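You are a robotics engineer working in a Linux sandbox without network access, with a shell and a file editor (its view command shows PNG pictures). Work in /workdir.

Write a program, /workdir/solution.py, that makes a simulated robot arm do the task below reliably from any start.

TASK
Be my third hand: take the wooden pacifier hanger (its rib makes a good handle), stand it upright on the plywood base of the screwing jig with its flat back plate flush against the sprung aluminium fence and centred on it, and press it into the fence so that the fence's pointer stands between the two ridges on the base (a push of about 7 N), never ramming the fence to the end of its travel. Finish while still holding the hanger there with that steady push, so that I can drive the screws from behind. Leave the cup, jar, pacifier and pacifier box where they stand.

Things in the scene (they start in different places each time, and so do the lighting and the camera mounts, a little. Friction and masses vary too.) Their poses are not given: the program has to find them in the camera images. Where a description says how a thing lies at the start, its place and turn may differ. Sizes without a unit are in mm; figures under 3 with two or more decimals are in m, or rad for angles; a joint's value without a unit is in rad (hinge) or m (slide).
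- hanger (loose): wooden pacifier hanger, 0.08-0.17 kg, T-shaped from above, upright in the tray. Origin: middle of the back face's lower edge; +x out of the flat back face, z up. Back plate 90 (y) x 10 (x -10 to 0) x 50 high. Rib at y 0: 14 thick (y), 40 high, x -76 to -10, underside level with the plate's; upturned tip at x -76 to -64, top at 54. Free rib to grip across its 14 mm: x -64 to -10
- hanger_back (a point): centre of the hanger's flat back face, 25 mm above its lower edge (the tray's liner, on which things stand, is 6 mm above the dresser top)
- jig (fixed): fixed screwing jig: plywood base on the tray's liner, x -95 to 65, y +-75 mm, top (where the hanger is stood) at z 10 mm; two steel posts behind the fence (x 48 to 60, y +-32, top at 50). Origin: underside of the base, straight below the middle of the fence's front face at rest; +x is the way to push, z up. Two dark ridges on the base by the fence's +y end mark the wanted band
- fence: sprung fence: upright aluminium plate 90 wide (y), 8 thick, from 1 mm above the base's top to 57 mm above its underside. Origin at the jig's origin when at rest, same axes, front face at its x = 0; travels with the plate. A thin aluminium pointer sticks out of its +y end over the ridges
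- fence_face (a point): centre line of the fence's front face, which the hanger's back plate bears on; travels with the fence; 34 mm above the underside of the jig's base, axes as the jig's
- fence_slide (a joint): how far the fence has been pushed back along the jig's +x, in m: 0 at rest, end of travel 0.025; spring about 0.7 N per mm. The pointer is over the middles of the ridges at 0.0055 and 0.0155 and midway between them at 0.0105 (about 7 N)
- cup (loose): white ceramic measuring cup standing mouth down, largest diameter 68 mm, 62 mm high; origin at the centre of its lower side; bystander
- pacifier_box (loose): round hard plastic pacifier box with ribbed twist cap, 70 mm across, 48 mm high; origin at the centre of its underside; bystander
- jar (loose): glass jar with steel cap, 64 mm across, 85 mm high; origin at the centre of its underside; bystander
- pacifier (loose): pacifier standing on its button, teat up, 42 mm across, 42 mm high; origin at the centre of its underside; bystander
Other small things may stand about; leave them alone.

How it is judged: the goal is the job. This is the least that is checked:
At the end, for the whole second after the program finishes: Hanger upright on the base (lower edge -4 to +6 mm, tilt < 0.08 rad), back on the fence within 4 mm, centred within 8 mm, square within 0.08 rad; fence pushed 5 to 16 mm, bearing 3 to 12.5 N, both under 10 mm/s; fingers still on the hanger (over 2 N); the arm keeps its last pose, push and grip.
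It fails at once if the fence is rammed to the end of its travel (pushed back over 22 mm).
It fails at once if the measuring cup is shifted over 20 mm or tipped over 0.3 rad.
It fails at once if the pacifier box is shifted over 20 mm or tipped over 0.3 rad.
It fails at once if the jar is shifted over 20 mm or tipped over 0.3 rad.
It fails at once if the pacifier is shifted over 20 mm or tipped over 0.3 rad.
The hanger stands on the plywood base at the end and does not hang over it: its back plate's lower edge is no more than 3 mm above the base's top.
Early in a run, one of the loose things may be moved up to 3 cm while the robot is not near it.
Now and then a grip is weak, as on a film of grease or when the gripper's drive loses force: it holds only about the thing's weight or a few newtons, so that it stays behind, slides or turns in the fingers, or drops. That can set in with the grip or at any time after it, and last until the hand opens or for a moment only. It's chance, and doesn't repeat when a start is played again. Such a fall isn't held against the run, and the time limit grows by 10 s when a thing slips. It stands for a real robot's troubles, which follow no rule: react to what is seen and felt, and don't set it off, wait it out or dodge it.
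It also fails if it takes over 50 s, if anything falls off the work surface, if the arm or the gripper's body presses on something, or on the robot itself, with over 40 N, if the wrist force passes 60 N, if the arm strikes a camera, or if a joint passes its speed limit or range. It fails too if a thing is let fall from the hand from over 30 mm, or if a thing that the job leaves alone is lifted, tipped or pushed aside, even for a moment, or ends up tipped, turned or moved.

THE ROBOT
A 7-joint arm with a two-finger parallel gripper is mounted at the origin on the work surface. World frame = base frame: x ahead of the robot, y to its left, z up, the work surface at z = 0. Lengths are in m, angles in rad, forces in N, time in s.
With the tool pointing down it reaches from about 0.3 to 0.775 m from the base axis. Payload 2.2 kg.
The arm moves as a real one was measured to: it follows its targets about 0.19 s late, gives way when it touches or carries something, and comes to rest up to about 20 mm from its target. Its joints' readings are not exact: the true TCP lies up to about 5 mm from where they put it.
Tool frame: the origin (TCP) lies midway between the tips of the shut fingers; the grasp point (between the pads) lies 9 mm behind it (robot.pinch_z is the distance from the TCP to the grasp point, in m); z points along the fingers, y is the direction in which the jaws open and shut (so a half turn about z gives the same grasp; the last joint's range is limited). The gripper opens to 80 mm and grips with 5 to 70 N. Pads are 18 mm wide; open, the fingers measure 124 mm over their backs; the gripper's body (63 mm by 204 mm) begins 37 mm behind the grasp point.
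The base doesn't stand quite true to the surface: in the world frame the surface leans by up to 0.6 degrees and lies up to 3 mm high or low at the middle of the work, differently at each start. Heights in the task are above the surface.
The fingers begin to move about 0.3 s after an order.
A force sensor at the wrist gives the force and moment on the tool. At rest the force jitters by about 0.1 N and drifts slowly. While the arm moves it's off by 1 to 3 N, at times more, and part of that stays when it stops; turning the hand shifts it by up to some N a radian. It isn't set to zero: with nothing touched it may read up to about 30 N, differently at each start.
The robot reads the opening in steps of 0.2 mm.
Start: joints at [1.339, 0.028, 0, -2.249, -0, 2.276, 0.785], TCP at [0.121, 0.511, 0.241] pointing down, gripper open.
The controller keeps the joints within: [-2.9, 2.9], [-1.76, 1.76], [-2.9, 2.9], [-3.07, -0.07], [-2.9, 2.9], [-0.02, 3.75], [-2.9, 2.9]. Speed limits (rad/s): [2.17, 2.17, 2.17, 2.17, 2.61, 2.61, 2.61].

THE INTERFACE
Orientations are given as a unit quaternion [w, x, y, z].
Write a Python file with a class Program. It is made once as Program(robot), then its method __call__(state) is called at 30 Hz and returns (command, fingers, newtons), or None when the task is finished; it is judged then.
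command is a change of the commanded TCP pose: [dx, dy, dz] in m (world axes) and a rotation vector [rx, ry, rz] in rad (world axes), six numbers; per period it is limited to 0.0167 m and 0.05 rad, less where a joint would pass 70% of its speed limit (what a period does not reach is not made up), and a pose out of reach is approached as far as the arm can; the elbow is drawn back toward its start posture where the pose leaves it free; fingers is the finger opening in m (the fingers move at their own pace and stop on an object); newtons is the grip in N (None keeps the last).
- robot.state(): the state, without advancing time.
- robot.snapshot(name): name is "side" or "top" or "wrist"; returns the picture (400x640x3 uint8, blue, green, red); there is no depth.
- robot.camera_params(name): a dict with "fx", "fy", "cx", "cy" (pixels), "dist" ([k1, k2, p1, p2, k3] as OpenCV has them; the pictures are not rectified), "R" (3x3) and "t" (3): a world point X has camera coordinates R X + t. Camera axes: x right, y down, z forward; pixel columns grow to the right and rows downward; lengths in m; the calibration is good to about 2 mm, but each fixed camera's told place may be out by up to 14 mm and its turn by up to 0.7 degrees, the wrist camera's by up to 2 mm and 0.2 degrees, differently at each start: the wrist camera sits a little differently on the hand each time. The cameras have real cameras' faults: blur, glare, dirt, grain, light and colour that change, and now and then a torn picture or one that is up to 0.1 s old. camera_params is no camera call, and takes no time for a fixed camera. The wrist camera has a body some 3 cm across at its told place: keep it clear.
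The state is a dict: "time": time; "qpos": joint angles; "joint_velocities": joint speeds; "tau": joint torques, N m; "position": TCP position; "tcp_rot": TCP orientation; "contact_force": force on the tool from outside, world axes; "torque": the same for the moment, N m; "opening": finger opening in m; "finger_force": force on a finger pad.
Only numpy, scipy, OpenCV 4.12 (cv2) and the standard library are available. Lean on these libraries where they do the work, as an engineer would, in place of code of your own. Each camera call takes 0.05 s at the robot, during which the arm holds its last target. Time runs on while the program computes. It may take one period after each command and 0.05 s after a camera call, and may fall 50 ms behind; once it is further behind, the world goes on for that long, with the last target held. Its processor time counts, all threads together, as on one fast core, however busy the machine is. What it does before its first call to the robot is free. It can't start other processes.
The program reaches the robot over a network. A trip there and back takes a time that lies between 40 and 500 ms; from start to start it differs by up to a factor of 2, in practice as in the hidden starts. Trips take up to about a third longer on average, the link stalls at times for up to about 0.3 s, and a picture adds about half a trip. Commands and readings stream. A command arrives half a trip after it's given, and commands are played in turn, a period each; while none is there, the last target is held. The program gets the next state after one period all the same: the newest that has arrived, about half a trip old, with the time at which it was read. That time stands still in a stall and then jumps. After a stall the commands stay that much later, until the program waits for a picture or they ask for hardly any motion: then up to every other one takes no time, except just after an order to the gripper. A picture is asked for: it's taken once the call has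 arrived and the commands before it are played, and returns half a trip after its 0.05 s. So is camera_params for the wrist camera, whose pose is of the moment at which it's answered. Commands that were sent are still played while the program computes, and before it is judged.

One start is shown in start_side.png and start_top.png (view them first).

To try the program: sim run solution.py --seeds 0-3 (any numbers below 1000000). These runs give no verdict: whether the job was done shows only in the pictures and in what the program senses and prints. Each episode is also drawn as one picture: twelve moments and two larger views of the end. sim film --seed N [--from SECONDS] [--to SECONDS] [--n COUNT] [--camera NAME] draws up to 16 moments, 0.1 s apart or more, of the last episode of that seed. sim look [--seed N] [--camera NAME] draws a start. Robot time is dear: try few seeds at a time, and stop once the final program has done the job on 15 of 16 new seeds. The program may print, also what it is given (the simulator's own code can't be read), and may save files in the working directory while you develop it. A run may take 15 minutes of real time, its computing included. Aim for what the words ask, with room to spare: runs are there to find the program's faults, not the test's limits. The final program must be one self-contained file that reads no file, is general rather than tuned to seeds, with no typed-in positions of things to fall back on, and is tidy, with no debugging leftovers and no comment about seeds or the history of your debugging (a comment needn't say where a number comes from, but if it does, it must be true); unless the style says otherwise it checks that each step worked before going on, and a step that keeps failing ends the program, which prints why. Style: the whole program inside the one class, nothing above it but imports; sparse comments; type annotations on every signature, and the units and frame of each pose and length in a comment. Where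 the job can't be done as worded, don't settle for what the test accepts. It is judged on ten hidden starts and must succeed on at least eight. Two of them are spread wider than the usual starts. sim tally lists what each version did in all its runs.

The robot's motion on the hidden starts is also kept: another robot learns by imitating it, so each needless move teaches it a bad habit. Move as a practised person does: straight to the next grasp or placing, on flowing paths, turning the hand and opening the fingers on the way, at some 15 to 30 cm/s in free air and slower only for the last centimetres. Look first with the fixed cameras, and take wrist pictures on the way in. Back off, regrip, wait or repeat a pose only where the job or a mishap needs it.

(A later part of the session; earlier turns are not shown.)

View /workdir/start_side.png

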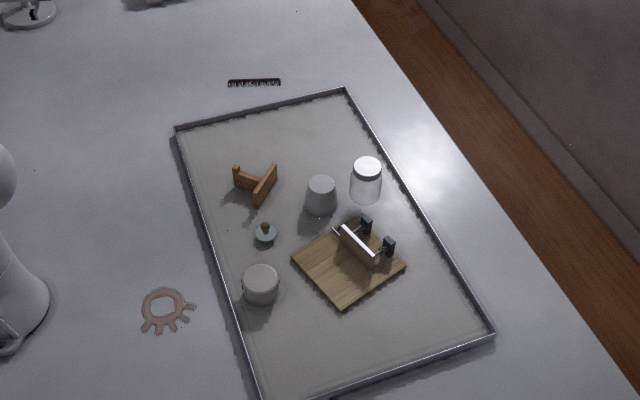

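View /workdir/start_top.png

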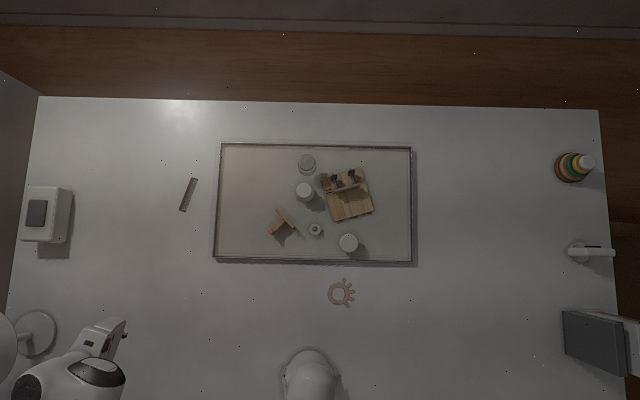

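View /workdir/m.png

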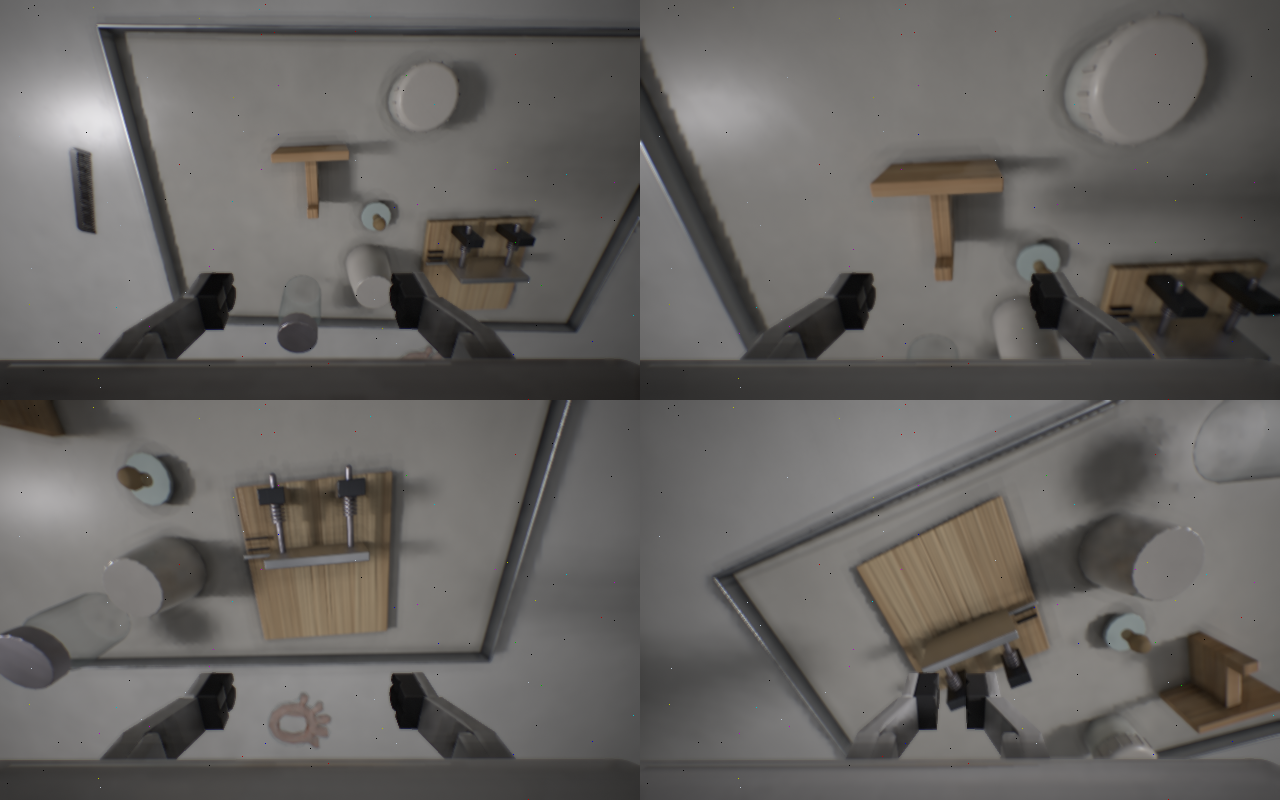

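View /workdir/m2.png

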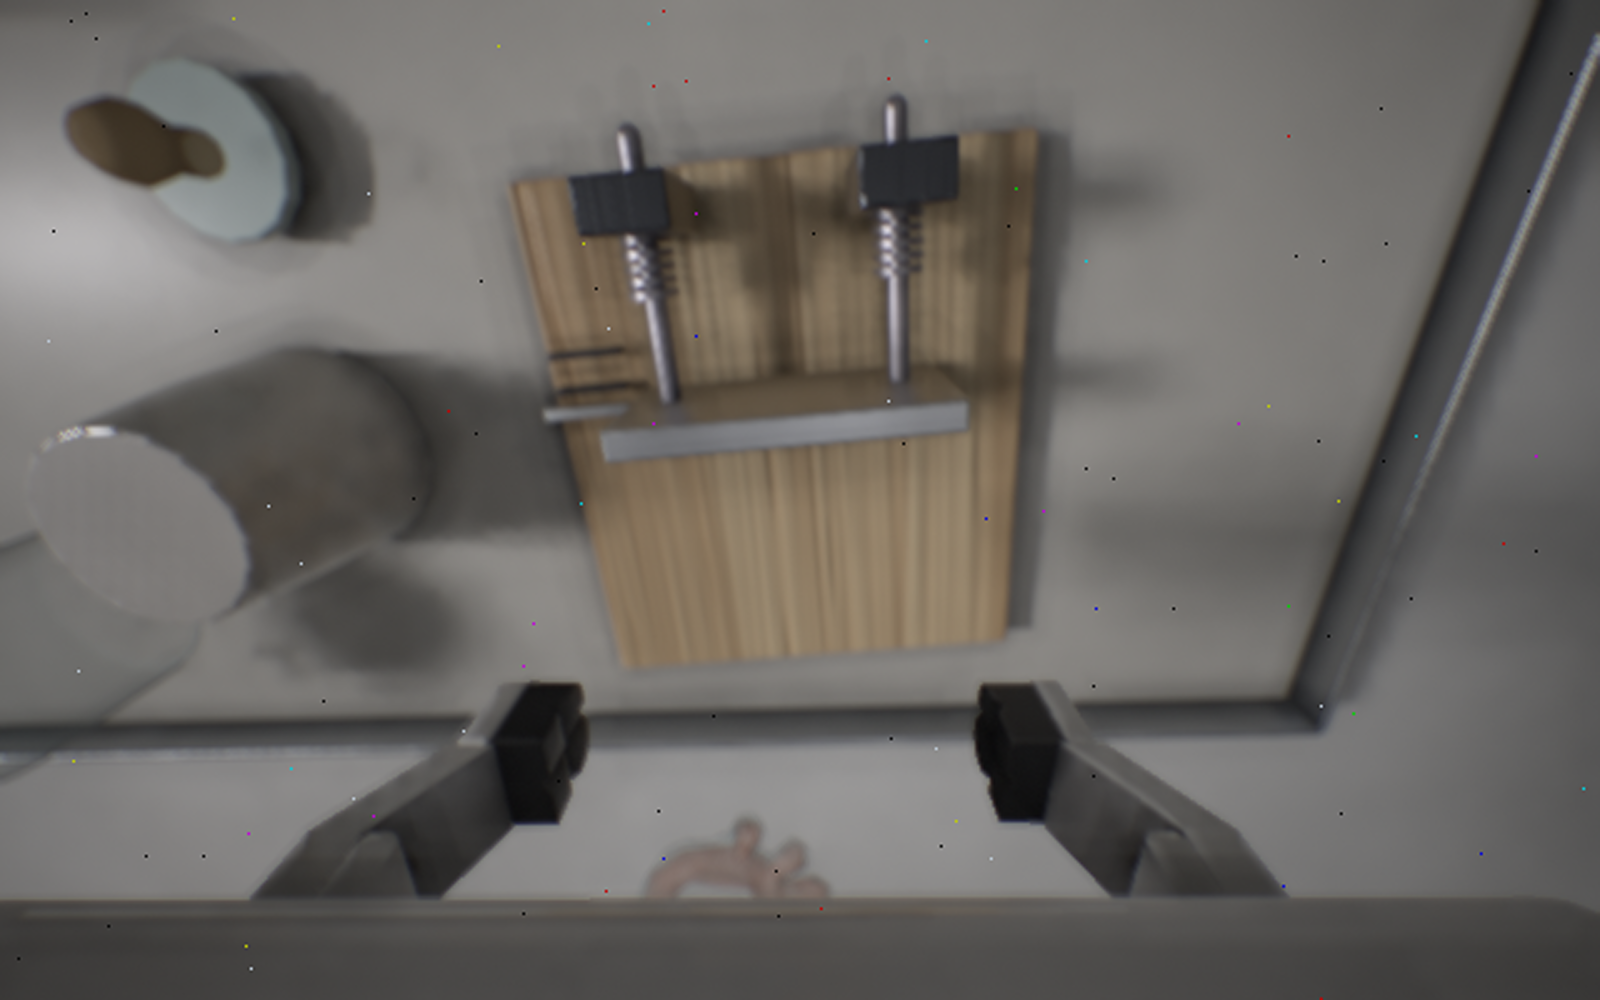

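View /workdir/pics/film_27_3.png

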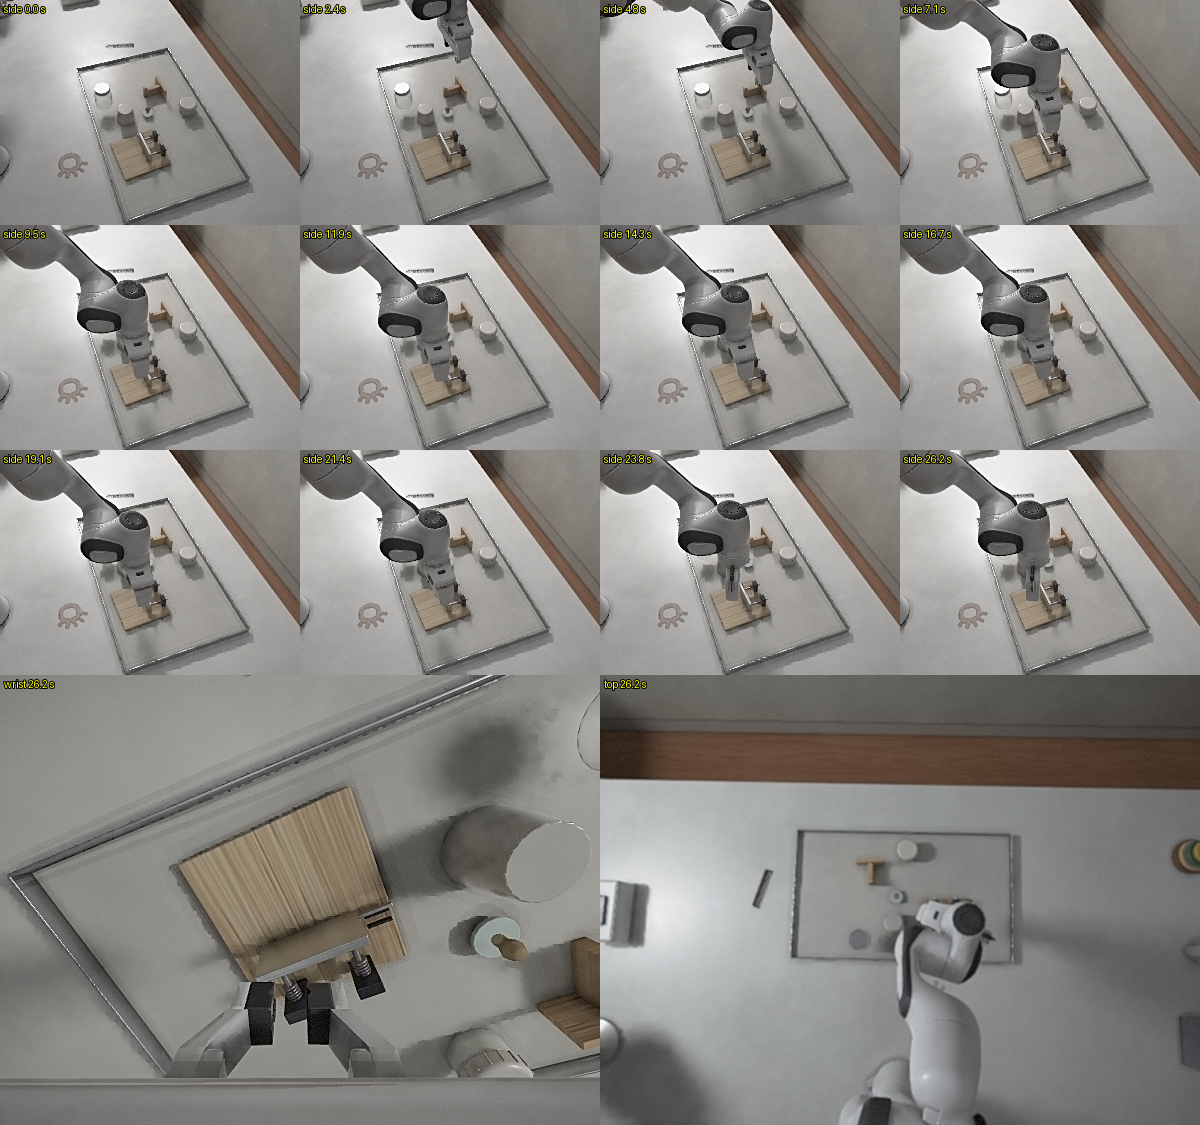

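```bash
cd /workdir; cat > v0.py <<'E'
import pickle,cv2,numpy as np
D=[pickle.load(open(f'data/s{s}.pkl','rb')) for s in range(24)]
def wood(im):
    f=cv2.GaussianBlur(cv2.medianBlur(im,3).astype(np.float32),(0,0),0.7)
    L=np.log(f+6)
    return L[...,2]-L[...,0]
def rect(w,c,z,res=.004):
    xs=np.arange(.9,.2,-res);ys=np.arange(.5,-.5,-res)
    X,Y=np.meshgrid(xs,ys,indexing='ij');P=np.stack([X,Y,0*X+z],-1)@c['R'].T+c['t']
    return cv2.remap(w,(P[...,0]/P[...,2]*c['fx']+c['cx']).astype('f'),(P[...,1]/P[...,2]*c['fy']+c['cy']).astype('f'),1)
T=[]
for d in D:
    for c in('top','side'):
        r=rect(wood(d[c]),d[c+'_p'],.03); m=np.median(r[40:130,50:200])
        T.append(np.clip((r-m)*300+60,0,255).astype('u1'))
cv2.imwrite('m.png',np.vstack([np.hstack(T[i*6:i*6+6]) for i in range(8)]))
E
python3 v0.py
```

View /workdir/m.png

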